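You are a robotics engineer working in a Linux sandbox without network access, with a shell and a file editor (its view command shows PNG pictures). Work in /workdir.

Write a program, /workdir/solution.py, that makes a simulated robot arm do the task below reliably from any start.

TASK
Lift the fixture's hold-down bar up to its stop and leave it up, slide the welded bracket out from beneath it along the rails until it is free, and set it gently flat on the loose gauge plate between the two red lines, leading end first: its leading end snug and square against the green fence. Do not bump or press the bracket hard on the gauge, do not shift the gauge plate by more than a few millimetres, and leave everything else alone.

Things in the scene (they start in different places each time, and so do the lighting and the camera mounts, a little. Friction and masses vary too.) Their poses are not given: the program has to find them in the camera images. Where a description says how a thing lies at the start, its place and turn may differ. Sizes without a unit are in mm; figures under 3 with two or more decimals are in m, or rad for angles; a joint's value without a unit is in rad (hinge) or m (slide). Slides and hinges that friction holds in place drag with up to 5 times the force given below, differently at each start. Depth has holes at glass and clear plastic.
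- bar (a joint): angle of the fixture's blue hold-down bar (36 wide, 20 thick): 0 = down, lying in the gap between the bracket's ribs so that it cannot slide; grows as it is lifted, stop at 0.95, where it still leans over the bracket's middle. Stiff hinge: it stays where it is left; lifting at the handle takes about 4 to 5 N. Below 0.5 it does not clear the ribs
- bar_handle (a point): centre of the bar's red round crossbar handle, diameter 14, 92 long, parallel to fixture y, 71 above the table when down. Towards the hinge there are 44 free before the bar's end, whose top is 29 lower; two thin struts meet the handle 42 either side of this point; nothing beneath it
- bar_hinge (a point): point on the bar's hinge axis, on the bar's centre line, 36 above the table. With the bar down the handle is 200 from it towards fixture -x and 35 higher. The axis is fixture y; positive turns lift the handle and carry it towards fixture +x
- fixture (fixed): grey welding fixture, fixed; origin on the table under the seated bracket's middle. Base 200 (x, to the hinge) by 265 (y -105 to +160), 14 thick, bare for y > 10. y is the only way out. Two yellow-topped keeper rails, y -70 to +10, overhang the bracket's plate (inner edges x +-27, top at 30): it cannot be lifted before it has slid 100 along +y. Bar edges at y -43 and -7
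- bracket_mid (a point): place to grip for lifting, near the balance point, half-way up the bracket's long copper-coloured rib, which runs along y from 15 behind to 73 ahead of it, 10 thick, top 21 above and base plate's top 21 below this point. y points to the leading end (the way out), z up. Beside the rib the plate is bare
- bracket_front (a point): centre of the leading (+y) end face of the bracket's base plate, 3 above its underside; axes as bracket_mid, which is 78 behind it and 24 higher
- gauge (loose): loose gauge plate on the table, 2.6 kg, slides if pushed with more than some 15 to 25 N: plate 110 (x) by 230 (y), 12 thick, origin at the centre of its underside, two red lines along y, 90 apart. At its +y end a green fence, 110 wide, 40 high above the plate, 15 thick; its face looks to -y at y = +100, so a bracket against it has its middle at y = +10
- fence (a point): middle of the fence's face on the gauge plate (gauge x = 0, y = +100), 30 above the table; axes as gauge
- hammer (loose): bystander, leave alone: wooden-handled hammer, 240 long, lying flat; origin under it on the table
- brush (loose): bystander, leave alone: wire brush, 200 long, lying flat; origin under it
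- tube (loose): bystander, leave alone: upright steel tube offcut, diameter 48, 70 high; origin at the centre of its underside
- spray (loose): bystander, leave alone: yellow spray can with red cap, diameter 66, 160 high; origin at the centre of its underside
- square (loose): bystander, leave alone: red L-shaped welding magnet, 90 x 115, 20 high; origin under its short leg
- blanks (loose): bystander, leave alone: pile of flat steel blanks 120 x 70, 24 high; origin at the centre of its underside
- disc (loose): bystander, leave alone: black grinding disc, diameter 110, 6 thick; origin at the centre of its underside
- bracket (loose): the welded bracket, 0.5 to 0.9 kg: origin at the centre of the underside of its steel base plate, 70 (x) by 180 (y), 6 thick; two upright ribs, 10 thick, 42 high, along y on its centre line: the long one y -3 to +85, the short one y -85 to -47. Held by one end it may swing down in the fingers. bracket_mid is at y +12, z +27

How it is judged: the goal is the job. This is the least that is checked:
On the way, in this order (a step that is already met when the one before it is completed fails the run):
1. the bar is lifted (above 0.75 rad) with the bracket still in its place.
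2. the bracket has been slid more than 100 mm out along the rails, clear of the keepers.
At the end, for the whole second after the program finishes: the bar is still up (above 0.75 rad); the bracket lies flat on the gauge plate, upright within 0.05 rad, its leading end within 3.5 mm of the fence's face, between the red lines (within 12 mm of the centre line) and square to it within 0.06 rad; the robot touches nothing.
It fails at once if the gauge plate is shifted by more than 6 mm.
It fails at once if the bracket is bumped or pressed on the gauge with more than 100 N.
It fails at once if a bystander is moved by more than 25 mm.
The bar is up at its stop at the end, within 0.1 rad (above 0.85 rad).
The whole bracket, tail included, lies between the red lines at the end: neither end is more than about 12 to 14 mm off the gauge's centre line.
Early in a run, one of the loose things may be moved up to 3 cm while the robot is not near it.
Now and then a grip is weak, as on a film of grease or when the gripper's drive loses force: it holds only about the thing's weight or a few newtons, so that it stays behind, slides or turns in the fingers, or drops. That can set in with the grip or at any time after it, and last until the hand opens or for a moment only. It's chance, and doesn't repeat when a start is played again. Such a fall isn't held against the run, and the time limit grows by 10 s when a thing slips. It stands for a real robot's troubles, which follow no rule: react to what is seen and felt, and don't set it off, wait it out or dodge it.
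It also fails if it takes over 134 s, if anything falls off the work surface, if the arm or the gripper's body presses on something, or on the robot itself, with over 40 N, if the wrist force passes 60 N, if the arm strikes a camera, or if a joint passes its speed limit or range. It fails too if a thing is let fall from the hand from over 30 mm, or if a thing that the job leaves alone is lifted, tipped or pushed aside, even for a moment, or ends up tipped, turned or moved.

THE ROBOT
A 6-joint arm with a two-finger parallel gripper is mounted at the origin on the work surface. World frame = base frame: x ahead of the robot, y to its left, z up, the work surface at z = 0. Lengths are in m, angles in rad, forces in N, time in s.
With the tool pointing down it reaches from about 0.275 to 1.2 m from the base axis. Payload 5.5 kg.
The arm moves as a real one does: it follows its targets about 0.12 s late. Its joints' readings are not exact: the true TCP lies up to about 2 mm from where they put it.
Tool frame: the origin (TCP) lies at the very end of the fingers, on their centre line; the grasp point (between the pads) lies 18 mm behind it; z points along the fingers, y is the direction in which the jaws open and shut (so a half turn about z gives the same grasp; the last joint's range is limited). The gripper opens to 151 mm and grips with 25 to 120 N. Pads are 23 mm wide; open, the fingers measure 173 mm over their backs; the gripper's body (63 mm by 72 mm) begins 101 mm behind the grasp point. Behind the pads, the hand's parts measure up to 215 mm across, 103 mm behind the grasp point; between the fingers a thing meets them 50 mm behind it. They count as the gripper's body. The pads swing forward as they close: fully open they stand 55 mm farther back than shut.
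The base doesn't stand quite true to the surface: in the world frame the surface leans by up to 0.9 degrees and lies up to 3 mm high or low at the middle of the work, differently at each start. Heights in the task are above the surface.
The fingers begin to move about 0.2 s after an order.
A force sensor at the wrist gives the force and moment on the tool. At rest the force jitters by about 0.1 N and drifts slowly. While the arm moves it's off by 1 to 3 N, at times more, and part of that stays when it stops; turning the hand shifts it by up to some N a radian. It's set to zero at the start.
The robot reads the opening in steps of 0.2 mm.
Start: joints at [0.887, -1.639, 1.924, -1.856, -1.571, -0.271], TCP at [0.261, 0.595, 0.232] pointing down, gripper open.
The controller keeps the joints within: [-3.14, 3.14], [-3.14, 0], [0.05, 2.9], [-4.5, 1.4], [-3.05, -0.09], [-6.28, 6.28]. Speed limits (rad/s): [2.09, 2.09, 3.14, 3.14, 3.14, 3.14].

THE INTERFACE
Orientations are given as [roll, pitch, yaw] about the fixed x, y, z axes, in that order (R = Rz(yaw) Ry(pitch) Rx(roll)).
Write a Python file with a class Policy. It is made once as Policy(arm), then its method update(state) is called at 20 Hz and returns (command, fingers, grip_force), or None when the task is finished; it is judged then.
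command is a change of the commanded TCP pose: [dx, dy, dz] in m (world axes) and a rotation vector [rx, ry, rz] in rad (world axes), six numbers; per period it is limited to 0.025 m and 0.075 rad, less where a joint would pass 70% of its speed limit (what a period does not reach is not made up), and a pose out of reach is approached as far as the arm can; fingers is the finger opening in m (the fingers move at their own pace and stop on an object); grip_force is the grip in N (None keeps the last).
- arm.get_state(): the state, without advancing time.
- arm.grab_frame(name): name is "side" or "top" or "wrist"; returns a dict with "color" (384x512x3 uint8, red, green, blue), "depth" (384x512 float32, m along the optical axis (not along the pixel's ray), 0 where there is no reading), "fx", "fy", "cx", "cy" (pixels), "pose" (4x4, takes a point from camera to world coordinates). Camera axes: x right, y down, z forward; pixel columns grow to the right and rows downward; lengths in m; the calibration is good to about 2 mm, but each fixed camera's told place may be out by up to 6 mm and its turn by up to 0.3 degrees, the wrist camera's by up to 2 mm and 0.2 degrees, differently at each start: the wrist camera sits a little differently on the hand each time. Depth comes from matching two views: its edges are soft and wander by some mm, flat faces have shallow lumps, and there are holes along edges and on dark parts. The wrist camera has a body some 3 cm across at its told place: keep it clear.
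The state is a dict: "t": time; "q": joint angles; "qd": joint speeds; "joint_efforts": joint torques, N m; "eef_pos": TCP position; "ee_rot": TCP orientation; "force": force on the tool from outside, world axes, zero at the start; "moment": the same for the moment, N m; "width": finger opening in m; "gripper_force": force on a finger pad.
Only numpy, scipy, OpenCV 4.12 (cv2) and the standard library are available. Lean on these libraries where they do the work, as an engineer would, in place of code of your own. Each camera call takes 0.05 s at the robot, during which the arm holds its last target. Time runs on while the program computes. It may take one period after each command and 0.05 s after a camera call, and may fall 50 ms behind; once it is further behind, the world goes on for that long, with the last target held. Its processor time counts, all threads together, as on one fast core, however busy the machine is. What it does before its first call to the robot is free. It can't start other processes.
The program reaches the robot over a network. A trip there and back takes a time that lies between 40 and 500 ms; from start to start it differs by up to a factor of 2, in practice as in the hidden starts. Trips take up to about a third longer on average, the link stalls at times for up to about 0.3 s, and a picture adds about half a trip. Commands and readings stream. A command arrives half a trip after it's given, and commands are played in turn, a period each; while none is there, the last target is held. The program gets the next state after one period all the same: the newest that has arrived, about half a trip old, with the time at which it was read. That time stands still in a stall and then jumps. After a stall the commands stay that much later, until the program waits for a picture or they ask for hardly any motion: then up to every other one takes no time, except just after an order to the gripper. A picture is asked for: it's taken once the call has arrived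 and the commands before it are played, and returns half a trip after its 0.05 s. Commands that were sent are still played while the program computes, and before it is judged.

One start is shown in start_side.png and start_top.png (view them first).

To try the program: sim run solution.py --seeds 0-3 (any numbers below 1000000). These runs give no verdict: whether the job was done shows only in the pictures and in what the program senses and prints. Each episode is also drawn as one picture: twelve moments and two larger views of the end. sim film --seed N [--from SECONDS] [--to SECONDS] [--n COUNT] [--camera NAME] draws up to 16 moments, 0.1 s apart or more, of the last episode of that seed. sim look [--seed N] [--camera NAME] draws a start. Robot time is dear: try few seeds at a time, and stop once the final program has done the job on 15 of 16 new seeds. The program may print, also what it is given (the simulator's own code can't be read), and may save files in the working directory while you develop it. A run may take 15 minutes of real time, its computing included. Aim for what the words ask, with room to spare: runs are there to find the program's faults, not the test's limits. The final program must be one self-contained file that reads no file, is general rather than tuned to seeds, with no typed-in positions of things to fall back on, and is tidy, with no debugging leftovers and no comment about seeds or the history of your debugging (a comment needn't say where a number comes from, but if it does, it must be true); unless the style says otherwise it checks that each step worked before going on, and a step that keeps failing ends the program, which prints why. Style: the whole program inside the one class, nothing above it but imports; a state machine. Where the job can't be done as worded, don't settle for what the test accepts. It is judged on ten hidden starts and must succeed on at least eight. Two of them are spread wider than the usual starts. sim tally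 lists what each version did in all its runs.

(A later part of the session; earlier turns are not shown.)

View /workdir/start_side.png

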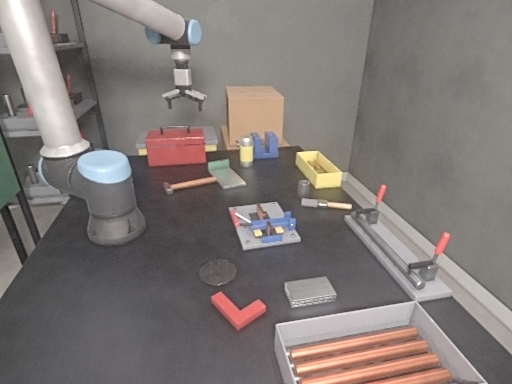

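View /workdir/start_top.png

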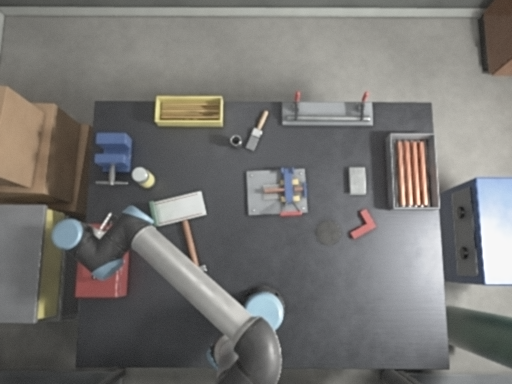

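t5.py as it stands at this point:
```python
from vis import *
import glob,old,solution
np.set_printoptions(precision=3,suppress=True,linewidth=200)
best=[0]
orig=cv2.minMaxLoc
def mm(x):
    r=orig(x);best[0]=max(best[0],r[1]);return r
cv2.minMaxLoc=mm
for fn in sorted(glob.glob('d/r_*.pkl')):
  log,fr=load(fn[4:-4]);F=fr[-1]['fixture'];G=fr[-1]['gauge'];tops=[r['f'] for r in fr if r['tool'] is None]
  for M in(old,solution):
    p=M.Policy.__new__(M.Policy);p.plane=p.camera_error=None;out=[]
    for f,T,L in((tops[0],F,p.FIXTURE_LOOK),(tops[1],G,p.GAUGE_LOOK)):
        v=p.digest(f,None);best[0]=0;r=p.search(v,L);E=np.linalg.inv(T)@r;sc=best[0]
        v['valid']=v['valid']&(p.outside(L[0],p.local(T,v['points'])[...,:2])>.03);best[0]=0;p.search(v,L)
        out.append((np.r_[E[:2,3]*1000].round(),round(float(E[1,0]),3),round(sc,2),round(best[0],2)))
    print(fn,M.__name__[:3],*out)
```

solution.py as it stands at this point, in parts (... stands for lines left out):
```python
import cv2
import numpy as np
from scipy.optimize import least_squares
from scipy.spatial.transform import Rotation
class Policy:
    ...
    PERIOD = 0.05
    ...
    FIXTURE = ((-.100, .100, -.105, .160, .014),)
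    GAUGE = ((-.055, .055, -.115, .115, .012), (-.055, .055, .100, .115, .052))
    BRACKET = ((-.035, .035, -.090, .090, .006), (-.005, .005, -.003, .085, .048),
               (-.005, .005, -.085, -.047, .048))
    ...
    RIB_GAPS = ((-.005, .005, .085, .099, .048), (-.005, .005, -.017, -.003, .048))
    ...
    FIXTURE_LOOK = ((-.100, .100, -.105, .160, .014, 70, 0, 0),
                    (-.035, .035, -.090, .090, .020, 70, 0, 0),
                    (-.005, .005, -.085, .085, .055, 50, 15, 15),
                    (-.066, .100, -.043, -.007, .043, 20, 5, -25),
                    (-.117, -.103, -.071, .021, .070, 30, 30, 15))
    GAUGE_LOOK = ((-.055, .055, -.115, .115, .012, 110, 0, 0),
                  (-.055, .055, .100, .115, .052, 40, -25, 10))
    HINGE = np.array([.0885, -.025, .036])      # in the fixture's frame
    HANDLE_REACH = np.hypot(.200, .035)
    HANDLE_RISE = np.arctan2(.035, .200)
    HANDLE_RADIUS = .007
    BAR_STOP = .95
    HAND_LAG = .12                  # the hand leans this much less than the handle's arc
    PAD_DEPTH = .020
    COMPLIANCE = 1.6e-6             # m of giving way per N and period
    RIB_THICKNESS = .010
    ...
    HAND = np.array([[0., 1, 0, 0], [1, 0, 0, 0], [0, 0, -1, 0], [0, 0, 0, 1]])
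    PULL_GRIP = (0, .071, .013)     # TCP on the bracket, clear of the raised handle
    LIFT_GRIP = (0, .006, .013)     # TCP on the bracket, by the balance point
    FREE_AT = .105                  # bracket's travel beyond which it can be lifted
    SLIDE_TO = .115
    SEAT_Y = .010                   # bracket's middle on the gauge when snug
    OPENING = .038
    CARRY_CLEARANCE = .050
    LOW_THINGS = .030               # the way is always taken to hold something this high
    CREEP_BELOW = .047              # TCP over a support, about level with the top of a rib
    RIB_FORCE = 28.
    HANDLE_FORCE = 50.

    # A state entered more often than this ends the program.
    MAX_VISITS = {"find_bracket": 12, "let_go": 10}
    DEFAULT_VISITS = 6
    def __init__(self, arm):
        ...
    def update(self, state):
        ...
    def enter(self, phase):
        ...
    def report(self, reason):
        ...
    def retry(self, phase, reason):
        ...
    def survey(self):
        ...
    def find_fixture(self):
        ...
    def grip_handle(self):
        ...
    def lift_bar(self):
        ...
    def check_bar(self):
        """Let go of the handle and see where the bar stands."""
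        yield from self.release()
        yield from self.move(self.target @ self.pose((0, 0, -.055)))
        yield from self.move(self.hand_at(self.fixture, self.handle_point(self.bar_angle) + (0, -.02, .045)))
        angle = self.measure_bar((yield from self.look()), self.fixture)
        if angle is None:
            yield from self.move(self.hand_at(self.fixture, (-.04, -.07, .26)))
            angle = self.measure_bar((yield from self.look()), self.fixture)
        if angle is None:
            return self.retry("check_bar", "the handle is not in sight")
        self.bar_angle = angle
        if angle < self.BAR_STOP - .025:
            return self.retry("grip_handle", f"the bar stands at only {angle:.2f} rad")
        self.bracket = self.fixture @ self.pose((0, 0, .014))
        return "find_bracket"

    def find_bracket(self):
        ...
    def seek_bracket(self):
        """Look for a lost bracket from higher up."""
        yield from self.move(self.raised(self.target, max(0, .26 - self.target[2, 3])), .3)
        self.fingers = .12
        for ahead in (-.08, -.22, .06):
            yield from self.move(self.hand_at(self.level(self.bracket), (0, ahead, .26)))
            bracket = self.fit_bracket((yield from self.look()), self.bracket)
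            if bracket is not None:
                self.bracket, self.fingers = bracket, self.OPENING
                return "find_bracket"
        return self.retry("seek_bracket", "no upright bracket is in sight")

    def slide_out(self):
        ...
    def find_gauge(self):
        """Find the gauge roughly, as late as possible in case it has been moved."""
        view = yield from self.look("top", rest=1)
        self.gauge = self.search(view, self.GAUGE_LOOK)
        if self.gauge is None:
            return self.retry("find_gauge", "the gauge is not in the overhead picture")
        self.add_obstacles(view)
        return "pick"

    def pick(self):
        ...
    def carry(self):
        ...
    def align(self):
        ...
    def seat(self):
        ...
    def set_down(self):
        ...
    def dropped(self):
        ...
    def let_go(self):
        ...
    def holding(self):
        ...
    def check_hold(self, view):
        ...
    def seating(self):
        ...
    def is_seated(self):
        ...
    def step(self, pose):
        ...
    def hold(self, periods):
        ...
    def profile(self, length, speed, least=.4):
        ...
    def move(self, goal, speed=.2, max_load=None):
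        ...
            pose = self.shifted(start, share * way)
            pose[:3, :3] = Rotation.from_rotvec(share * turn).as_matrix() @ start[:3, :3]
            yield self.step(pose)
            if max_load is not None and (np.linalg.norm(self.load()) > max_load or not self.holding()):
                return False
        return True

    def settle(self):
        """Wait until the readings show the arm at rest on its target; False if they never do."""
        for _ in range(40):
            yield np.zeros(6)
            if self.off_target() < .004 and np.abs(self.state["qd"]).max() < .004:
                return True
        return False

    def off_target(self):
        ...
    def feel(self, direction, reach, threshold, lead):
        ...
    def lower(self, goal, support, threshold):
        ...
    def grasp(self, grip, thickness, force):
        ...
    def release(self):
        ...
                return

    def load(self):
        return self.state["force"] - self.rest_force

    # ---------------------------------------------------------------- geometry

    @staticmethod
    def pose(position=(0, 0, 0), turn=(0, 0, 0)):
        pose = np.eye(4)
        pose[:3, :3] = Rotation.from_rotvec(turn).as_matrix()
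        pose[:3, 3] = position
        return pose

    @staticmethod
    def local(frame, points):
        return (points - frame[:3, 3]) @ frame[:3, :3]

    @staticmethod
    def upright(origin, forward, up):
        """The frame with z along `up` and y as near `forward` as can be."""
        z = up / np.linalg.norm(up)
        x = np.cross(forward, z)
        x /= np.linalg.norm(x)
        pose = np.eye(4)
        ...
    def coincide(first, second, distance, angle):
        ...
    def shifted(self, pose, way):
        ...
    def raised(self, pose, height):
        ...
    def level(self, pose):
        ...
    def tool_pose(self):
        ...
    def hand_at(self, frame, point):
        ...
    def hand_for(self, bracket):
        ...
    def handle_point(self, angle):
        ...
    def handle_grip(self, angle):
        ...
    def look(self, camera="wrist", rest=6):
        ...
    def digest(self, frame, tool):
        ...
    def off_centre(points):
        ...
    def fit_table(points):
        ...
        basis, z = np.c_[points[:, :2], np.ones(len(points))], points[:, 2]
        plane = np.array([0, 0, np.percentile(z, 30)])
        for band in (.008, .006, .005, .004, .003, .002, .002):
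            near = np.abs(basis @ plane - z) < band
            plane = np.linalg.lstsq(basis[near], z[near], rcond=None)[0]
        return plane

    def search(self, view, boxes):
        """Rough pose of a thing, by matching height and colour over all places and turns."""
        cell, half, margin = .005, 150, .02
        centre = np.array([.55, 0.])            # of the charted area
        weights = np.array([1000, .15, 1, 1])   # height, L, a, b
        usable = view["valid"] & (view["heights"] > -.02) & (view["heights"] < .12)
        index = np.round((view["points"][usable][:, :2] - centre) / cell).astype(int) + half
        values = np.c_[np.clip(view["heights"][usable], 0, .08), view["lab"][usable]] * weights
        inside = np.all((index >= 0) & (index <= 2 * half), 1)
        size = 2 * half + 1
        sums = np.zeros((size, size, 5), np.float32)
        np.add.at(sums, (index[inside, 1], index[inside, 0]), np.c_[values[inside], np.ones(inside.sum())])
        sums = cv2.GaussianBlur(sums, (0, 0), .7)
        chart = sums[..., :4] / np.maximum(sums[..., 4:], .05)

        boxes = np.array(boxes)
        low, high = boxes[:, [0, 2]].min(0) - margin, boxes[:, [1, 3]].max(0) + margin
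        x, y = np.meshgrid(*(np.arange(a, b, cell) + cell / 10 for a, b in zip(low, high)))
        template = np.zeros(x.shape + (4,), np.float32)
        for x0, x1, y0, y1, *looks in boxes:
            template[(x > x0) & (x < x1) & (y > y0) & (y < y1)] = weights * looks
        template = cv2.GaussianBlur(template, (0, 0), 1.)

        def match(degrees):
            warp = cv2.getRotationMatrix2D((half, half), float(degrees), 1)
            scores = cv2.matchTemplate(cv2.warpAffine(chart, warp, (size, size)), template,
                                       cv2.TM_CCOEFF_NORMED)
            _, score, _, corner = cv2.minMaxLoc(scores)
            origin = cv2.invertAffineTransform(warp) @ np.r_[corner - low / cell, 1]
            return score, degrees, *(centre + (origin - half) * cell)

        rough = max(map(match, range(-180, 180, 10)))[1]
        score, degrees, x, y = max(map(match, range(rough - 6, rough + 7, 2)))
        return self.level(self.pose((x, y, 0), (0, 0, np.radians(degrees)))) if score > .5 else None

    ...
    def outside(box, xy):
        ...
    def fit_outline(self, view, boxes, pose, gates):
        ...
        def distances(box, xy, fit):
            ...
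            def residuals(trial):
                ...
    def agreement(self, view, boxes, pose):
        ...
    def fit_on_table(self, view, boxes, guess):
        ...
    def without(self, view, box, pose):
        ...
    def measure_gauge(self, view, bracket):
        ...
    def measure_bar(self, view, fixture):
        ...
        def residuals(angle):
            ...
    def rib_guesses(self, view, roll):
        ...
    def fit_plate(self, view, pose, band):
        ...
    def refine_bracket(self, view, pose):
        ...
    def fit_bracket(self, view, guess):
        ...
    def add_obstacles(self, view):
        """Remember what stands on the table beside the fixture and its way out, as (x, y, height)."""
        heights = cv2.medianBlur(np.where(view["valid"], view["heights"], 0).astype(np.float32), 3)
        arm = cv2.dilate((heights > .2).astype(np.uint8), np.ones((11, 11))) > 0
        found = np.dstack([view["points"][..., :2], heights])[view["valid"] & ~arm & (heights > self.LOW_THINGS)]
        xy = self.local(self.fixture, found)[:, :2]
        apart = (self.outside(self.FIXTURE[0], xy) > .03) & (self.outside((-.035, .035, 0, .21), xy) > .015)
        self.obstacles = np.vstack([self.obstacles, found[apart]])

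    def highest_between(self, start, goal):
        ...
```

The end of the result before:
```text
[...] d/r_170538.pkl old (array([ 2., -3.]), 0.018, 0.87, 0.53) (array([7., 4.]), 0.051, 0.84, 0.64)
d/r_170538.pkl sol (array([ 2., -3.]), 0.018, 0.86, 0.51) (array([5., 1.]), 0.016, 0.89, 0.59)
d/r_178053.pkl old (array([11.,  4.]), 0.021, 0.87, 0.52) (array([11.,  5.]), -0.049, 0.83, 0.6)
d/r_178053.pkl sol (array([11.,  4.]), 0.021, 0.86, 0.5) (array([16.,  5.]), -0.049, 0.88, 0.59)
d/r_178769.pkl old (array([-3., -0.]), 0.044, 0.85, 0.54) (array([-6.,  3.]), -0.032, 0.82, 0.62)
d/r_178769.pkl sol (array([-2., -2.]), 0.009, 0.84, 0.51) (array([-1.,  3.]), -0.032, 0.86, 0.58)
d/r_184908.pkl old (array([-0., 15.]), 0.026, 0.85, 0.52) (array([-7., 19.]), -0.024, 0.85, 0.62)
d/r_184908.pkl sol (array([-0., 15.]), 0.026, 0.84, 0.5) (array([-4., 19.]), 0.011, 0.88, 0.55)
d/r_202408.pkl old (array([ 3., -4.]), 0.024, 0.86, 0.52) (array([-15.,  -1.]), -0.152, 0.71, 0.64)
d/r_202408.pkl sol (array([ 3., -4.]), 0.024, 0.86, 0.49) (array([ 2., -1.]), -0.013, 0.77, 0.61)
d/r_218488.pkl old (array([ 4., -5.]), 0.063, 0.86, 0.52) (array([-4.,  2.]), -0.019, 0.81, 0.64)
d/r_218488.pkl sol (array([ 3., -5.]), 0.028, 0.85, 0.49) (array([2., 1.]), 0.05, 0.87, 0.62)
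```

```bash
cd /workdir; python3 - <<'E'
s=open('solution.py').read()
def rep(a,b):
    global s
    assert s.count(a)==1,(a,s.count(a)); s=s.replace(a,b)
rep('''        usable = view["valid"] & (view["heights"] > -.02) & (view["heights"] < .12)
''','''        usable = view["valid"] & (view["heights"] > -.02) & ~self.around_taller(view, .12)
''')
rep('''        arm = cv2.dilate((heights > .2).astype(np.uint8), np.ones((11, 11))) > 0
''','''        arm = self.around_taller(view, .2)
''')
rep('''    def search(self, view, boxes):''','''    @staticmethod
    def around_taller(view, height):
        """Mask of everything taller than the given height, with its blurred edges."""
        return cv2.dilate((view["valid"] & (view["heights"] > height)).astype(np.uint8), np.ones((9, 9))) > 0

    def search(self, view, boxes, least_score=.55):''')
rep("if score > .5 else None","if score > least_score else None")
rep('''        self.gauge = self.search(view, self.GAUGE_LOOK)
        if self.gauge is None:
            return self.retry("find_gauge", "the gauge is not in the overhead picture")
        self.add_obstacles(view)
        return "pick"
''','''        arm_near = self.visits["find_gauge"] == 1
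        self.gauge = self.search(view, self.GAUGE_LOOK, .7 if arm_near else .55)
        if self.gauge is None:
            yield from self.rise()
            yield from self.move(self.hand_at(self.fixture, (0, -.10, self.OVERVIEW)))
            return self.retry("find_gauge", "the gauge is not clear in the overhead picture")
        self.add_obstacles(view)
        return "pick" if arm_near else "find_bracket"
''')
rep('''        yield from self.move(self.raised(self.target, max(0, .26 - self.target[2, 3])), .3)
''','''        yield from self.rise()
''')
rep("(0, ahead, .26)","(0, ahead, self.OVERVIEW)")
rep("(-.04, -.07, .26)","(-.04, -.07, self.OVERVIEW)")
rep('''    def settle(self):''','''    def rise(self):
        yield from self.move(self.raised(self.target, max(0, self.OVERVIEW - self.target[2, 3])), .3)

    def settle(self):''')
rep("    CARRY_CLEARANCE = .050\n","    OVERVIEW = .26                  # TCP height that clears the raised handle\n    CARRY_CLEARANCE = .050\n")
open('solution.py','w').write(s)
E
python3 t5.py | grep sol; awk 'length>120' solution.py; sed -n '/---- geometry/,$p' solution.py
```

```text
d/r_142895.pkl sol (array([10., -2.]), 0.035, 0.85, 0.46) (array([5., 4.]), 0.01, 0.86, 0.56)
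d/r_154667.pkl sol (array([ 3., -7.]), 0.01, 0.86, 0.48) (array([ 4., -0.]), 0.008, 0.86, 0.6)
d/r_166169.pkl sol (array([12.,  5.]), 0.022, 0.85, 0.46) (array([12.,  7.]), 0.036, 0.87, 0.58)
d/r_170538.pkl sol (array([ 2., -3.]), 0.018, 0.86, 0.45) (array([5., 1.]), 0.016, 0.89, 0.59)
d/r_178053.pkl sol (array([11.,  4.]), 0.021, 0.86, 0.46) (array([16.,  5.]), -0.049, 0.88, 0.59)
d/r_178769.pkl sol (array([-2., -2.]), 0.009, 0.84, 0.5) (array([-1.,  3.]), -0.032, 0.86, 0.58)
d/r_184908.pkl sol (array([-0., 15.]), 0.026, 0.84, 0.48) (array([-7., 19.]), -0.024, 0.88, 0.55)
d/r_202408.pkl sol (array([ 3., -4.]), 0.024, 0.86, 0.47) (array([6., 2.]), 0.022, 0.87, 0.61)
d/r_218488.pkl sol (array([ 3., -5.]), 0.028, 0.85, 0.49) (array([2., 1.]), 0.05, 0.87, 0.62)
    # ---------------------------------------------------------------- geometry

    @staticmethod
    def pose(position=(0, 0, 0), turn=(0, 0, 0)):
        pose = np.eye(4)
        pose[:3, :3] = Rotation.from_rotvec(turn).as_matrix()
        pose[:3, 3] = position
        return pose

    @staticmethod
    def local(frame, points):
        return (points - frame[:3, 3]) @ frame[:3, :3]

    @staticmethod
    def upright(origin, forward, up):
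        """The frame with z along `up` and y as near `forward` as can be."""
        z = up / np.linalg.norm(up)
        x = np.cross(forward, z)
        x /= np.linalg.norm(x)
        pose = np.eye(4)
        pose[:3] = np.column_stack([x, np.cross(z, x), z, origin])
        return pose

    @staticmethod
    def coincide(first, second, distance, angle):
        change = np.linalg.inv(first) @ second
        return np.linalg.norm(change[:3, 3]) < distance and Rotation.from_matrix(change[:3, :3]).magnitude() < angle

    def shifted(self, pose, way):
        return self.pose(way) @ pose

    def raised(self, pose, height):
        return self.shifted(pose, (0, 0, height))

    def level(self, pose):
        """The pose laid flat on the table."""
        x, y = pose[:2, 3]
        return self.upright((x, y, self.plane @ [x, y, 1]), pose[:3, 1], np.r_[-self.plane[:2], 1])

    def tool_pose(self):
        return self.pose(self.state["eef_pos"], Rotation.from_euler("xyz", self.state["ee_rot"]).as_rotvec())

    def hand_at(self, frame, point):
        return frame @ self.pose(point) @ self.HAND

    def hand_for(self, bracket):
        return bracket @ np.linalg.inv(self.in_hand)

    def handle_point(self, angle):
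        turn = angle + self.HANDLE_RISE
        return self.HINGE + self.HANDLE_REACH * np.array([-np.cos(turn), 0, np.sin(turn)])

    def handle_grip(self, angle):
        lean = (0, angle + self.HANDLE_RISE - self.HAND_LAG, 0)
        return self.hand_at(self.fixture @ self.pose(self.handle_point(angle), lean), (0, 0, -self.PAD_DEPTH))

    # ------------------------------------------------------------------ vision

    def look(self, camera="wrist", rest=6):
        """Take a picture once the arm has come to rest."""
        yield from self.hold(rest)
        frame = self.arm.grab_frame(camera)
        self.state = self.arm.get_state()
        if self.off_target() > .006 and not (yield from self.settle()):
            self.target = self.tool_pose()      # the controller did not reach the commanded pose
        return self.digest(frame, self.target if camera == "wrist" else None)

    def digest(self, frame, tool):
        """Add world points, a validity mask without the hand, and colours; refit the table."""
        depth = frame["depth"]
        depth = np.where(depth > 0, depth, cv2.medianBlur(depth, 3))
        row, column = np.indices(depth.shape)
        rays = np.dstack([(column - frame["cx"]) / frame["fx"], (row - frame["cy"]) / frame["fy"],
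                          np.ones(depth.shape)])
        points = (rays * depth[..., None]) @ frame["pose"][:3, :3].T + frame["pose"][:3, 3]
        valid = depth > 0
        if tool is not None:
            if self.camera_error is None:
                self.camera_error = self.off_centre(self.local(tool, points[valid]))
            correction = -self.camera_error * tool[:3, 1]
            points += correction
            frame = dict(frame, pose=self.shifted(frame["pose"], correction))
            x, y, z = np.moveaxis(self.local(tool, points), -1, 0)
            hand = valid & (np.abs(y) < .12) & (((np.abs(x) < .016) & (z < .002))
                                                | ((np.abs(x) < .05) & (z < -.06)))
            valid &= cv2.dilate(hand.astype(np.uint8), np.ones((7, 7))) == 0
        plane = self.fit_table(points[valid][::11])
        if tool is not None or self.plane is None:
            self.plane = plane
        lab = cv2.cvtColor(frame["color"], cv2.COLOR_RGB2LAB).astype(np.float32)
        heights = points[..., 2] - points[..., :2] @ plane[:2] - plane[2]
        lab -= np.median(lab[valid & (np.abs(heights) < .005)], 0)
        return dict(frame, depth=depth, points=points, valid=valid, heights=heights, lab=lab)

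    @staticmethod
    def off_centre(points):
        """How far to one side of the tool's axis the camera sees the pair of fingertips."""
        x, y, z = points.T
        y = y[(np.abs(x) < .016) & (np.abs(y) < .06) & (z < 0) & (z > -.035)]
        if min(np.sum(y > 0), np.sum(y < 0)) < 30:
            return 0.
        return np.clip((np.percentile(y[y > 0], 20) + np.percentile(y[y < 0], 80)) / 2, -.003, .003)

    @staticmethod
    def fit_table(points):
        """The surface as z = a x + b y + c."""
        points = points[np.abs(points[:, 2]) < .03]
        basis, z = np.c_[points[:, :2], np.ones(len(points))], points[:, 2]
        plane = np.array([0, 0, np.percentile(z, 30)])
        for band in (.008, .006, .005, .004, .003, .002, .002):
            near = np.abs(basis @ plane - z) < band
            plane = np.linalg.lstsq(basis[near], z[near], rcond=None)[0]
        return plane

    @staticmethod
    def around_taller(view, height):
        """Mask of everything taller than the given height, with its blurred edges."""
        return cv2.dilate((view["valid"] & (view["heights"] > height)).astype(np.uint8), np.ones((9, 9))) > 0

    def search(self, view, boxes, least_score=.55):
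        """Rough pose of a thing, by matching height and colour over all places and turns."""
        cell, half, margin = .005, 150, .02
        centre = np.array([.55, 0.])            # of the charted area
        weights = np.array([1000, .15, 1, 1])   # height, L, a, b
        usable = view["valid"] & (view["heights"] > -.02) & ~self.around_taller(view, .12)
        index = np.round((view["points"][usable][:, :2] - centre) / cell).astype(int) + half
        values = np.c_[np.clip(view["heights"][usable], 0, .08), view["lab"][usable]] * weights
        inside = np.all((index >= 0) & (index <= 2 * half), 1)
        size = 2 * half + 1
        sums = np.zeros((size, size, 5), np.float32)
        np.add.at(sums, (index[inside, 1], index[inside, 0]), np.c_[values[inside], np.ones(inside.sum())])
        sums = cv2.GaussianBlur(sums, (0, 0), .7)
        chart = sums[..., :4] / np.maximum(sums[..., 4:], .05)

        boxes = np.array(boxes)
        low, high = boxes[:, [0, 2]].min(0) - margin, boxes[:, [1, 3]].max(0) + margin
        x, y = np.meshgrid(*(np.arange(a, b, cell) + cell / 10 for a, b in zip(low, high)))
        template = np.zeros(x.shape + (4,), np.float32)
        for x0, x1, y0, y1, *looks in boxes:
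            template[(x > x0) & (x < x1) & (y > y0) & (y < y1)] = weights * looks
        template = cv2.GaussianBlur(template, (0, 0), 1.)

        def match(degrees):
            warp = cv2.getRotationMatrix2D((half, half), float(degrees), 1)
            scores = cv2.matchTemplate(cv2.warpAffine(chart, warp, (size, size)), template,
                                       cv2.TM_CCOEFF_NORMED)
            _, score, _, corner = cv2.minMaxLoc(scores)
            origin = cv2.invertAffineTransform(warp) @ np.r_[corner - low / cell, 1]
            return score, degrees, *(centre + (origin - half) * cell)

        rough = max(map(match, range(-180, 180, 10)))[1]
        score, degrees, x, y = max(map(match, range(rough - 6, rough + 7, 2)))
        return self.level(self.pose((x, y, 0), (0, 0, np.radians(degrees)))) if score > least_score else None

    @staticmethod
    def outside(box, xy):
        """Signed distance of points from a box's outline, positive outside."""
        x0, x1, y0, y1 = box[:4]
        beyond = np.maximum([x0, y0] - xy, xy - [x1, y1])
        return np.linalg.norm(np.maximum(beyond, 0), axis=-1) + np.minimum(beyond.max(-1), 0)

    def fit_outline(self, view, boxes, pose, gates):
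        """Shift and turn a pose in its own plane until the boxes' outlines meet the depth edges."""
        points = self.local(pose, view["points"])
        square = np.ones((3, 3), np.uint8)
        faces = []
        for box in boxes:
            above = points[..., 2] - box[4]
            face = cv2.morphologyEx((view["valid"] & (np.abs(above) < .003)).astype(np.uint8),
                                    cv2.MORPH_OPEN, square) > 0
            lower = cv2.morphologyEx((view["valid"] & (above < -.003)).astype(np.uint8),
                                     cv2.MORPH_OPEN, square)
            rim = points[face & (cv2.dilate(lower, square) > 0)][:, :2]
            area = points[face][:, :2]
            faces.append((box, rim, area[::max(1, len(area) // 300)]))

        def distances(box, xy, fit):
            c, s = np.cos(fit[2]), np.sin(fit[2])
            return self.outside(box, (xy - fit[:2]) @ [[c, -s], [s, c]])

        fit = np.array([0, 0, 0, .001])         # x, y, turn, and the edges' apparent inset
        for gate in gates:
            near = [(box, rim[np.abs(distances(box, rim, fit)) < gate], area[distances(box, area, fit) < gate])
                    for box, rim, area in faces]
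            if sum(len(rim) for _, rim, _ in near) < 60:
                return None

            def residuals(trial):
                parts = [[20 * (trial[3] - .001)]]
                for box, rim, area in near:
                    parts += [distances(box, rim, trial) + trial[3], np.maximum(distances(box, area, trial), 0)]
                return np.concatenate(parts)

            fit = least_squares(residuals, fit, loss="soft_l1", f_scale=gate / 5,
                                x_scale=(1, 1, 10, 1), max_nfev=10).x
        return pose @ self.pose((fit[0], fit[1], 0), (0, 0, fit[2]))

    def agreement(self, view, boxes, pose):
        """For each box, the shares of its top that the depth picture confirms and refutes."""
        shares = []
        for x0, x1, y0, y1, height in boxes:
            x, y = np.meshgrid(np.linspace(x0 + .003, x1 - .003, 14), np.linspace(y0 + .003, y1 - .003, 24))
            world = np.c_[x.ravel(), y.ravel(), np.full(x.size, height)] @ pose[:3, :3].T + pose[:3, 3]
            seen = self.local(view["pose"], world)
            pixel = np.round(seen[:, :2] / seen[:, 2:] * [view["fx"], view["fy"]] + [view["cx"], view["cy"]])
            inside = np.all((pixel >= 0) & (pixel < view["depth"].shape[::-1]), 1)
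            column, row = pixel[inside].astype(int).T
            behind = (view["depth"][row, column] - seen[inside, 2])[view["valid"][row, column]]
            shares.append((np.sum(np.abs(behind) < .004) / x.size, np.sum(behind > .005) / x.size))
        return np.array(shares)

    def fit_on_table(self, view, boxes, guess):
        pose = self.fit_outline(view, boxes, self.level(guess), (.035, .015, .005, .003))
        if pose is None:
            return None
        confirmed, refuted = self.agreement(view, boxes, pose).T
        return pose if confirmed[-1] > .3 and refuted.max() < .15 else None

    def without(self, view, box, pose):
        """The view with the points on or just around a box of another thing struck out."""
        points = self.local(pose, view["points"])
        inside = (self.outside(box, points[..., :2]) < .003) & (np.abs(points[..., 2] - box[4]) < .006)
        return dict(view, valid=view["valid"] & ~inside)

    def measure_gauge(self, view, bracket):
        """Update the gauge's pose. The bracket's plate is left out: it may be level with the fence."""
        gauge = self.fit_on_table(self.without(view, self.BRACKET[0], bracket), self.GAUGE, self.gauge)
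        if gauge is not None:
            self.gauge = gauge
        return gauge is not None

    def measure_bar(self, view, fixture):
        """The bar's angle, from the handle's points on its arc about the hinge."""
        points = self.local(fixture, view["points"][view["valid"] & (view["lab"][..., 1] > 8)])
        x, y, z = (points - self.HINGE).T
        angles = np.arctan2(z, -x) - self.HANDLE_RISE
        on_arc = ((np.abs(y) < .036) & (np.abs(np.hypot(x, z) - self.HANDLE_REACH) < .012)
                  & (angles > -.08) & (angles < self.BAR_STOP + .1))
        if on_arc.sum() < 40:
            return None
        points = points[on_arc]

        def residuals(angle):
            return np.linalg.norm((points - self.handle_point(angle[0]))[:, ::2], axis=1) - self.HANDLE_RADIUS

        angle = least_squares(residuals, [np.median(angles[on_arc]) - .02], loss="cauchy", f_scale=.001).x[0]
        return angle

    def rib_guesses(self, view, roll):
        """Bracket poses suggested by narrow, tall ridges that are neither green nor blue."""
        heights = np.where(view["valid"], view["heights"], 1).astype(np.float32)
        ridge = cv2.morphologyEx(heights, cv2.MORPH_TOPHAT, np.ones((31, 31), np.uint8)) > .03
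        ridge &= view["valid"] & (heights < .2) & (view["lab"][..., 1:].min(-1) > -3)
        ridge = cv2.morphologyEx(ridge.astype(np.uint8), cv2.MORPH_OPEN, np.ones((3, 3), np.uint8))
        count, labels, stats, _ = cv2.connectedComponentsWithStats(ridge)
        for label in range(1, count):
            if stats[label, cv2.CC_STAT_AREA] < 80:
                continue
            points = view["points"][labels == label]
            middle = np.median(points, 0)
            axis = np.linalg.svd(points - points.mean(0), full_matrices=False)[2][0]
            if not .035 < np.ptp(points @ axis) < .105 or abs(axis[2]) > .8:
                continue
            for forward in (axis, -axis):
                end = middle + forward * np.percentile((points - middle) @ forward, 99)
                up = np.array([0, 0, 1.]) - forward * forward[2]
                yield self.upright(end, forward, up) @ self.pose(turn=(0, roll, 0)) @ self.pose((0, -.084, -.048))

    def fit_plate(self, view, pose, band):
        """Tilt and lift a bracket pose onto the bare plate on either side of the ribs."""
        points = self.local(pose, view["points"][::2, ::2][view["valid"][::2, ::2]])
        x, y, z = points.T
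        plate = (np.abs(x) > .012) & (np.abs(x) < .031) & (np.abs(y) < .084) & (np.abs(z - .006) < band)
        rib = (np.abs(x) < .003) & (y > 0) & (y < .08) & (np.abs(z - .048) < band)
        if plate.sum() < 40:
            return None
        used = plate | rib
        basis, rise = np.c_[x, y, np.ones(len(x))][used], (z - np.where(rib, .048, .006))[used]
        a, b, c = least_squares(lambda p: basis @ p - rise, np.zeros(3), jac=lambda p: basis,
                                loss="soft_l1", f_scale=.001).x
        return pose @ self.pose((0, 0, c), (np.arctan(b), -np.arctan(a), 0))

    def refine_bracket(self, view, pose):
        """The bracket's pose near a guess and how well the picture bears it out."""
        for band in (.012, .004, .004, .004):
            before, pose = pose, self.fit_plate(view, pose, band)
            if pose is not None:
                pose = self.fit_outline(view, self.BRACKET, pose, (.012, .005, .003))
            if pose is None:
                return -1, None
            if band < .005 and self.coincide(before, pose, .001, .01):
                break
        confirmed, refuted = self.agreement(view, self.BRACKET, pose).T
        overrun = self.agreement(view, self.RIB_GAPS, pose)[:, 0].max()
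        if confirmed[0] < .15 or confirmed[1] < .35 or refuted.max() > .08 or overrun > .2:
            return -1, None
        return confirmed.sum() - 3 * refuted.sum(), pose

    def fit_bracket(self, view, guess):
        """The bracket's pose: near the guess, or else anywhere in view, level or leaning."""
        pose = self.refine_bracket(view, guess)[1]
        for roll in (0, .3, -.3):
            if pose is None:
                fits = [self.refine_bracket(view, other) for other in self.rib_guesses(view, roll)]
                pose = max(fits, key=lambda fit: fit[0], default=(-1, None))[1]
        return pose

    def add_obstacles(self, view):
        """Remember what stands on the table beside the fixture and its way out, as (x, y, height)."""
        heights = cv2.medianBlur(np.where(view["valid"], view["heights"], 0).astype(np.float32), 3)
        arm = self.around_taller(view, .2)
        found = np.dstack([view["points"][..., :2], heights])[view["valid"] & ~arm & (heights > self.LOW_THINGS)]
        xy = self.local(self.fixture, found)[:, :2]
        apart = (self.outside(self.FIXTURE[0], xy) > .03) & (self.outside((-.035, .035, 0, .21), xy) > .015)
        self.obstacles = np.vstack([self.obstacles, found[apart]])

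    def highest_between(self, start, goal):
        """Height of the tallest thing that the bracket passes over or close by on its way."""
        found = self.obstacles[self.outside(self.GAUGE[0], self.local(self.gauge, self.obstacles)[:, :2]) > .02]
        swept = np.zeros(len(found), bool)
        for share in np.linspace(0, 1, 12):
            blend = (1 - share) * start + share * goal
            place = self.upright(blend[:3, 3], blend[:3, 1], goal[:3, 2])
            swept |= self.outside(self.BRACKET[0], self.local(place, found)[:, :2]) < .03
        return found[swept, 2].max(initial=self.LOW_THINGS)
```

```bash
cd /workdir; python3 - <<'E'
s=open('solution.py').read()
a='''        angle = least_squares(residuals, [np.median(angles[on_arc]) - .02], loss="cauchy", f_scale=.001).x[0]
        return angle
'''
assert a in s
s=s.replace(a,'''        return least_squares(residuals, [np.median(angles[on_arc]) - .02], loss="cauchy", f_scale=.001).x[0]
''')
open('solution.py','w').write(s)
E
(cat solution.py; cat <<'E'

Base2=Policy
class Policy(Base2):
    def search(s,v,b,l=.55):
        return None if l>.6 else super().search(v,b,l)
E
) > devf.py; sim run devf.py --seeds 9
```

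```text
seed 9: ran (69.66 s, 2.76 s of it while the program computed)
  peaks (forces smoothed over 0.04 s; joint_speed as a share of its limit): {'wrist_N': 27.31, 'joint_speed': 0.39}
  printed:
    34.9 s, find_gauge: the gauge is not clear in the overhead picture
    Done: bar at 0.948 rad; bracket -0.1 mm from the fence, 0.9 mm off the centre line, 0.001 rad off square.
seed 9 drawn, picture: /workdir/pics/film_31_9.png
1 run
```

```bash
cd /workdir; md5sum solution.py; sim run solution.py --seeds 2000-2007 | grep -v drawn
```

```text
e978e74d4311e2077388673fe4e6c0af  solution.py
seed 2000: ran (58.47 s, 2.51 s of it while the program computed)
  peaks (forces smoothed over 0.04 s; joint_speed as a share of its limit): {'wrist_N': 26.69, 'joint_speed': 0.37}
  printed:
    Done: bar at 0.946 rad; bracket 0.3 mm from the fence, 0.6 mm off the centre line, 0.002 rad off square.
seed 2001: ran (59.98 s, 2.53 s of it while the program computed)
  peaks (forces smoothed over 0.04 s; joint_speed as a share of its limit): {'wrist_N': 29.33, 'joint_speed': 0.45}
  printed:
    Done: bar at 0.947 rad; bracket -0.8 mm from the fence, 0.3 mm off the centre line, 0.000 rad off square.
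seed 2002: ran (61.77 s, 2.59 s of it while the program computed)
  peaks (forces smoothed over 0.04 s; joint_speed as a share of its limit): {'wrist_N': 27.12, 'joint_speed': 0.36}
  printed:
    Done: bar at 0.946 rad; bracket 0.3 mm from the fence, 0.4 mm off the centre line, 0.002 rad off square.
seed 2003: ran (61.33 s, 2.66 s of it while the program computed)
  peaks (forces smoothed over 0.04 s; joint_speed as a share of its limit): {'wrist_N': 28.86, 'joint_speed': 0.35}
  printed:
    Done: bar at 0.945 rad; bracket -0.4 mm from the fence, 0.9 mm off the centre line, 0.002 rad off square.
seed 2004: ran (60.13 s, 2.71 s of it while the program computed)
  peaks (forces smoothed over 0.04 s; joint_speed as a share of its limit): {'wrist_N': 26.1, 'joint_speed': 0.39}
  printed:
    Done: bar at 0.942 rad; bracket -0.4 mm from the fence, 0.9 mm off the centre line, 0.003 rad off square.
seed 2005: ran (62.97 s, 2.69 s of it while the program computed)
  peaks (forces smoothed over 0.04 s; joint_speed as a share of its limit): {'wrist_N': 30.82, 'joint_speed': 0.38}
  printed:
    Done: bar at 0.950 rad; bracket 0.1 mm from the fence, 1.0 mm off the centre line, 0.003 rad off square.
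seed 2006: ran (57.75 s, 2.77 s of it while the program computed)
  peaks (forces smoothed over 0.04 s; joint_speed as a share of its limit): {'wrist_N': 26.73, 'joint_speed': 0.39}
  printed:
    Done: bar at 0.949 rad; bracket -0.1 mm from the fence, 0.8 mm off the centre line, 0.003 rad off square.
seed 2007: ran (65.82 s, 2.64 s of it while the program computed)
  peaks (forces smoothed over 0.04 s; joint_speed as a share of its limit): {'wrist_N': 28.31, 'joint_speed': 0.42}
  printed:
    Done: bar at 0.949 rad; bracket 0.0 mm from the fence, 1.1 mm off the centre line, 0.002 rad off square.
8 run
```

```bash
cd /workdir; sim run solution.py --seeds 2008-2015 | grep -v drawn; ls pics | grep _20; sim tally
```

```text
seed 2008: ran (62.63 s, 2.53 s of it while the program computed)
  peaks (forces smoothed over 0.04 s; joint_speed as a share of its limit): {'wrist_N': 27.4, 'joint_speed': 0.42}
  printed:
    Done: bar at 0.947 rad; bracket 0.1 mm from the fence, 1.9 mm off the centre line, 0.006 rad off square.
seed 2009: ran (80.21 s, 3.07 s of it while the program computed)
  peaks (forces smoothed over 0.04 s; joint_speed as a share of its limit): {'wrist_N': 26.95, 'joint_speed': 0.39}
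  printed:
    43.3 s, align: the bracket has moved in the fingers
    52.2 s, find_bracket: the bracket is not seen snug and square against the fence
    Done: bar at 0.945 rad; bracket 0.0 mm from the fence, 0.6 mm off the centre line, 0.003 rad off square.
seed 2010: ran (56.75 s, 2.63 s of it while the program computed)
  peaks (forces smoothed over 0.04 s; joint_speed as a share of its limit): {'wrist_N': 25.19, 'joint_speed': 0.38}
  printed:
    Done: bar at 0.947 rad; bracket 0.0 mm from the fence, 0.7 mm off the centre line, 0.002 rad off square.
seed 2011: ran (63.5 s, 2.57 s of it while the program computed)
  peaks (forces smoothed over 0.04 s; joint_speed as a share of its limit): {'wrist_N': 27.45, 'joint_speed': 0.36}
  printed:
    Done: bar at 0.947 rad; bracket -0.4 mm from the fence, 1.1 mm off the centre line, 0.002 rad off square.
seed 2012: ran (62.22 s, 2.65 s of it while the program computed)
  peaks (forces smoothed over 0.04 s; joint_speed as a share of its limit): {'wrist_N': 27.8, 'joint_speed': 0.46}
  printed:
    Done: bar at 0.944 rad; bracket 0.2 mm from the fence, 1.0 mm off the centre line, 0.002 rad off square.
seed 2013: ran (58.28 s, 2.67 s of it while the program computed)
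  peaks (forces smoothed over 0.04 s; joint_speed as a share of its limit): {'wrist_N': 28.13, 'joint_speed': 0.4}
  printed:
    Done: bar at 0.946 rad; bracket -0.9 mm from the fence, 2.5 mm off the centre line, 0.007 rad off square.
seed 2014: ran (65.13 s, 2.65 s of it while the program computed)
  peaks (forces smoothed over 0.04 s; joint_speed as a share of its limit): {'wrist_N': 28.48, 'joint_speed': 0.38}
  printed:
    Done: bar at 0.943 rad; bracket -0.2 mm from the fence, 0.7 mm off the centre line, 0.003 rad off square.
seed 2015: ran (71.83 s, 2.7 s of it while the program computed)
  peaks (forces smoothed over 0.04 s; joint_speed as a share of its limit): {'wrist_N': 28.16, 'joint_speed': 0.41}
  printed:
    39.4 s, pick: the bracket did not come up with the hand
    Done: bar at 0.946 rad; bracket 0.6 mm from the fence, 0.5 mm off the centre line, 0.002 rad off square.
8 run
film_20_7.png
film_39_2000.png
film_39_2001.png
film_39_2002.png
film_39_2003.png
film_39_2004.png
film_39_2005.png
film_39_2006.png
film_39_2007.png
film_47_2008.png
film_47_2009.png
film_47_2010.png
film_47_2011.png
film_47_2012.png
film_47_2013.png
film_47_2014.png
film_47_2015.png
versions 1-5: 10 runs
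version 6, dev.py: 1 runs, on seeds 0; peak wrist force 26 N, highest fall 0 mm, largest shift of a thing to be left alone 1 mm
version 7, dev.py: 4 runs, on seeds 1-4; peak wrist force 27 N, highest fall 0 mm, largest shift of a thing to be left alone 1 mm
version 8, devf.py: 1 runs, on seeds 5; peak wrist force 60 N, highest fall 0 mm, largest shift of a thing to be left alone 0 mm
version 9, devf.py: 1 runs, on seeds 5; peak wrist force 26 N, highest fall 64 mm, largest shift of a thing to be left alone 1 mm
version 10, devf.py: 1 runs, on seeds 6; peak wrist force 28 N, highest fall 13 mm, largest shift of a thing to be left alone 0 mm
version 11, devf.py: 1 runs, on seeds 7; peak wrist force 61 N, highest fall 10 mm, largest shift of a thing to be left alone 0 mm
version 12, devf.py: 1 runs, on seeds 7; peak wrist force 27 N, highest fall 0 mm, largest shift of a thing to be left alone 0 mm
version 13, devf.py: 1 runs, on seeds 7; peak wrist force 34 N, highest fall 18 mm, largest shift of a thing to be left alone 1 mm
version 14, solution.py: 8 runs, on seeds 100-107; peak wrist force 30 N, highest fall 0 mm, largest shift of a thing to be left alone 10 mm
version 15, devf.py: 1 runs, on seeds 8; peak wrist force 29 N, highest fall 0 mm, largest shift of a thing to be left alone 1 mm
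version 16, devf.py: 1 runs, on seeds 9; peak wrist force 27 N, highest fall 0 mm, largest shift of a thing to be left alone 1 mm
version 17, solution.py as it stands: 16 runs, on seeds 2000-2015; peak wrist force 31 N, highest fall 0 mm, largest shift of a thing to be left alone 1 mm
```

```bash
cd /workdir; for s in 100 101 102 103 104 105 106 107; do sim film --seed $s --from 0 --to 58 --n 2 --camera top; done; ls -t pics | head -9
```

```text
picture: /workdir/pics/part_1_100.png
picture: /workdir/pics/part_2_101.png
picture: /workdir/pics/part_3_102.png
picture: /workdir/pics/part_4_103.png
picture: /workdir/pics/part_5_104.png
picture: /workdir/pics/part_6_105.png
picture: /workdir/pics/part_7_106.png
picture: /workdir/pics/part_8_107.png
part_8_107.png
part_7_106.png
part_6_105.png
part_5_104.png
part_4_103.png
part_3_102.png
part_2_101.png
part_1_100.png
film_47_2015.png
```

```bash
cd /workdir; python3 -c "
import cv2,numpy as np,glob
o=[]
for f in sorted(glob.glob('pics/part_?_10?.png')):
    im=cv2.imread(f);print(f,im.shape);w=im.shape[1]//2 if im.shape[1]<1100 else 400
    o.append(im)
cv2.imwrite('m.png',o[0])
"
```

View /workdir/m.png

```text
pics/part_1_100.png (450, 1200, 3)
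pics/part_2_101.png (450, 1200, 3)
pics/part_3_102.png (450, 1200, 3)
pics/part_4_103.png (450, 1200, 3)
pics/part_5_104.png (450, 1200, 3)
pics/part_6_105.png (450, 1200, 3)
pics/part_7_106.png (450, 1200, 3)
pics/part_8_107.png (450, 1200, 3)
```

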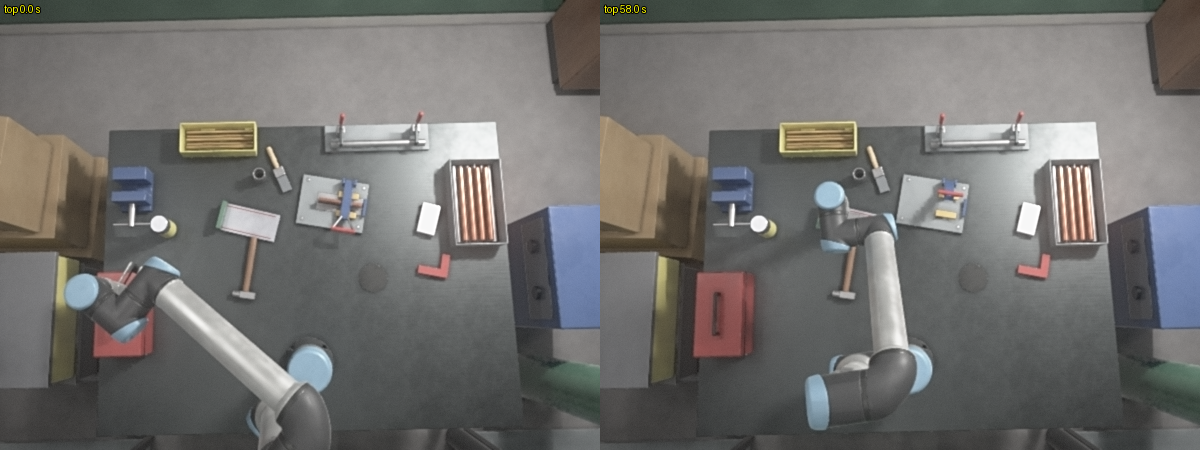

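```bash
cd /workdir; python3 -c "
import cv2,numpy as np,glob
o=[]
for f in sorted(glob.glob('pics/part_?_10?.png')):
    im=cv2.imread(f,0);a,b=im[120:320,130:470],im[120:320,730:1070]
    x=cv2.resize(np.dstack([a,a,b]),None,fx=2,fy=2);cv2.putText(x,f[-7:-4],(5,20),0,.7,(0,255,255),2);o.append(x)
o.append(o[0]*0)
cv2.imwrite('m.png',np.vstack([np.hstack(o[i:i+3]) for i in (0,3,6)]))
"
```

View /workdir/m.png

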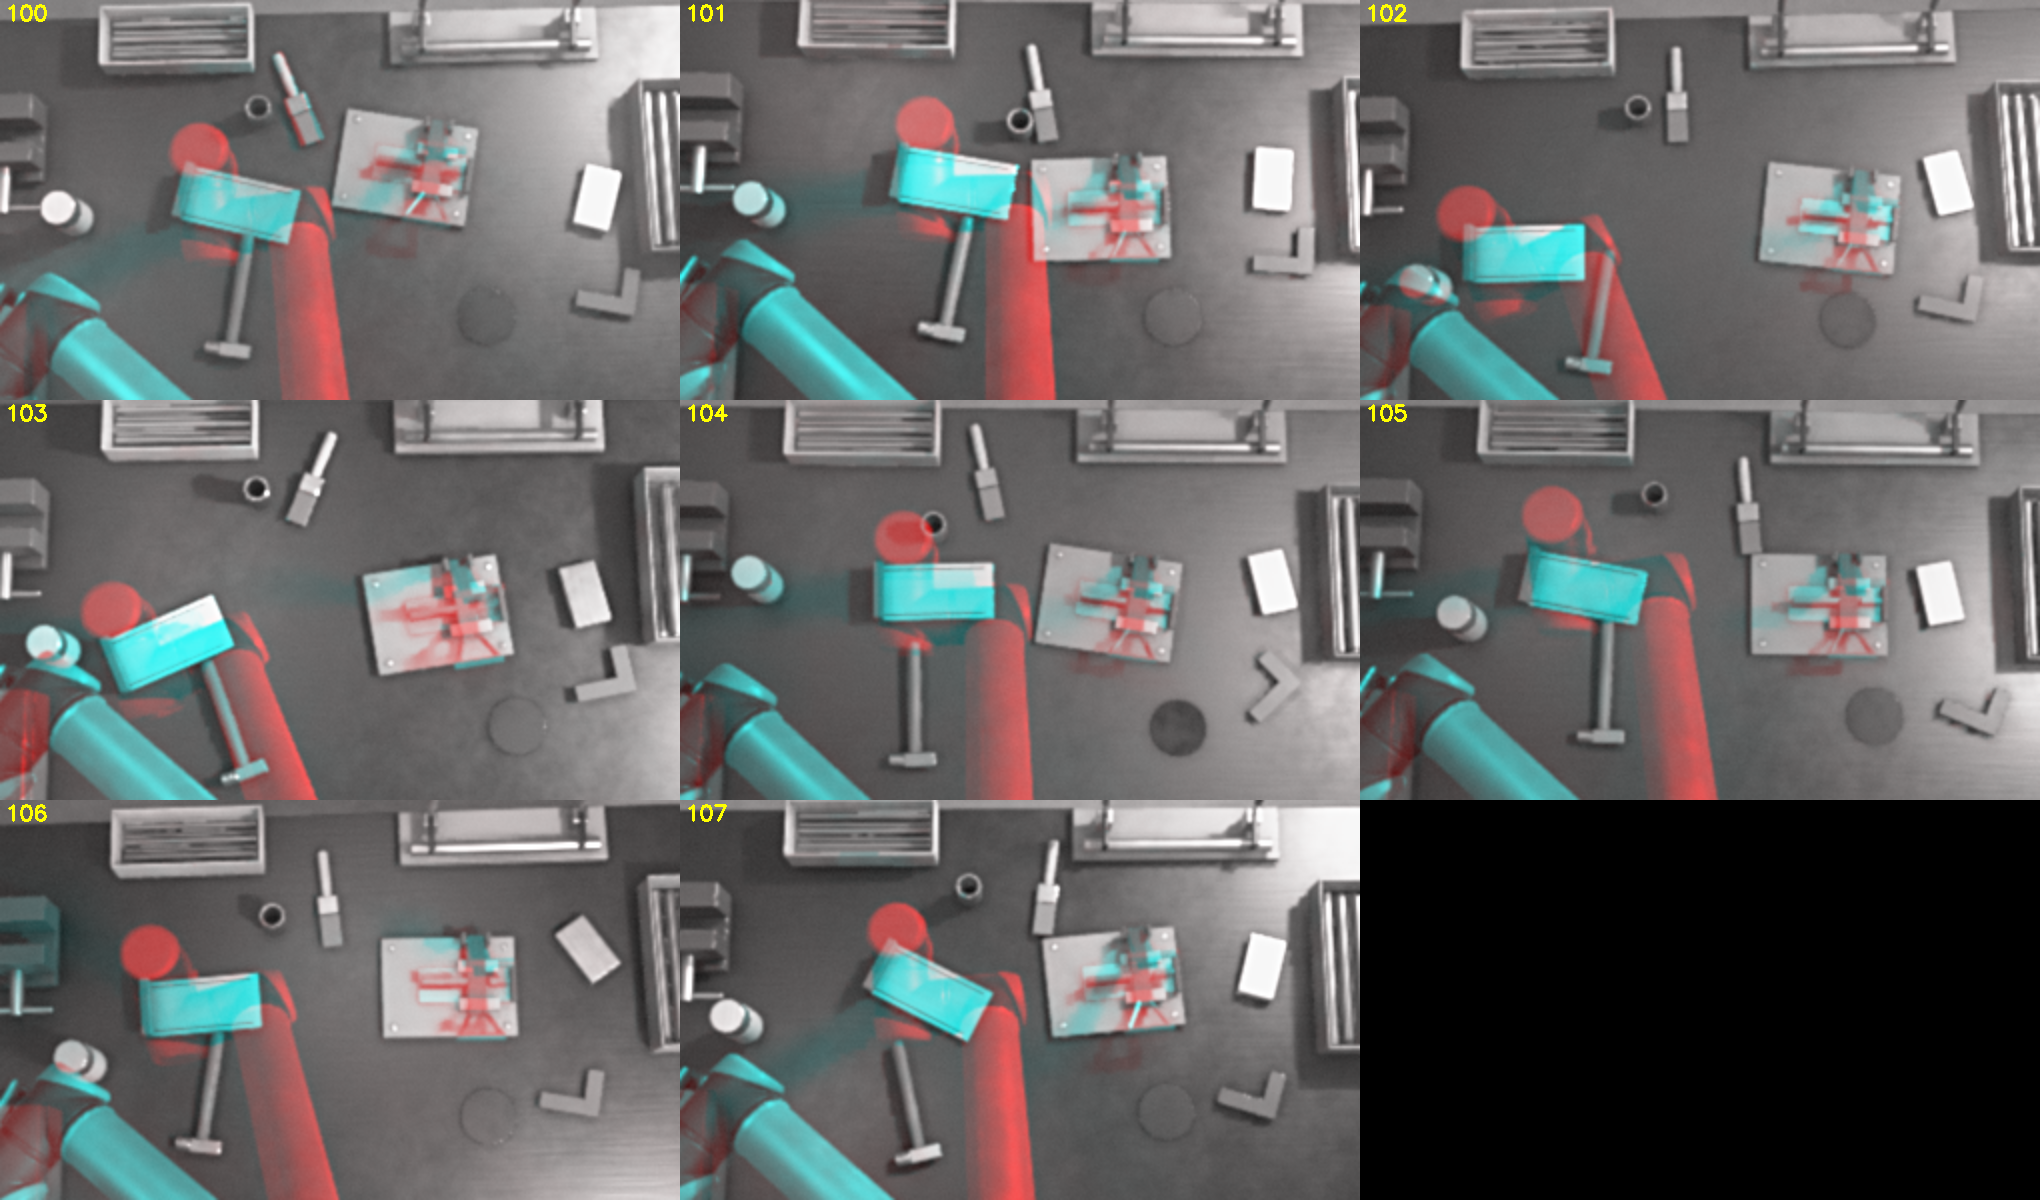

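```bash
cd /workdir; sim film --seed 100 --from 0 --to 44 --n 12 --camera top; sim film --seed 100 --from 22 --to 42 --n 12 --camera wrist
```

```text
picture: /workdir/pics/part_9_100.png
picture: /workdir/pics/part_10_100.png
```

View /workdir/pics/part_9_100.png

View /workdir/pics/part_10_100.png

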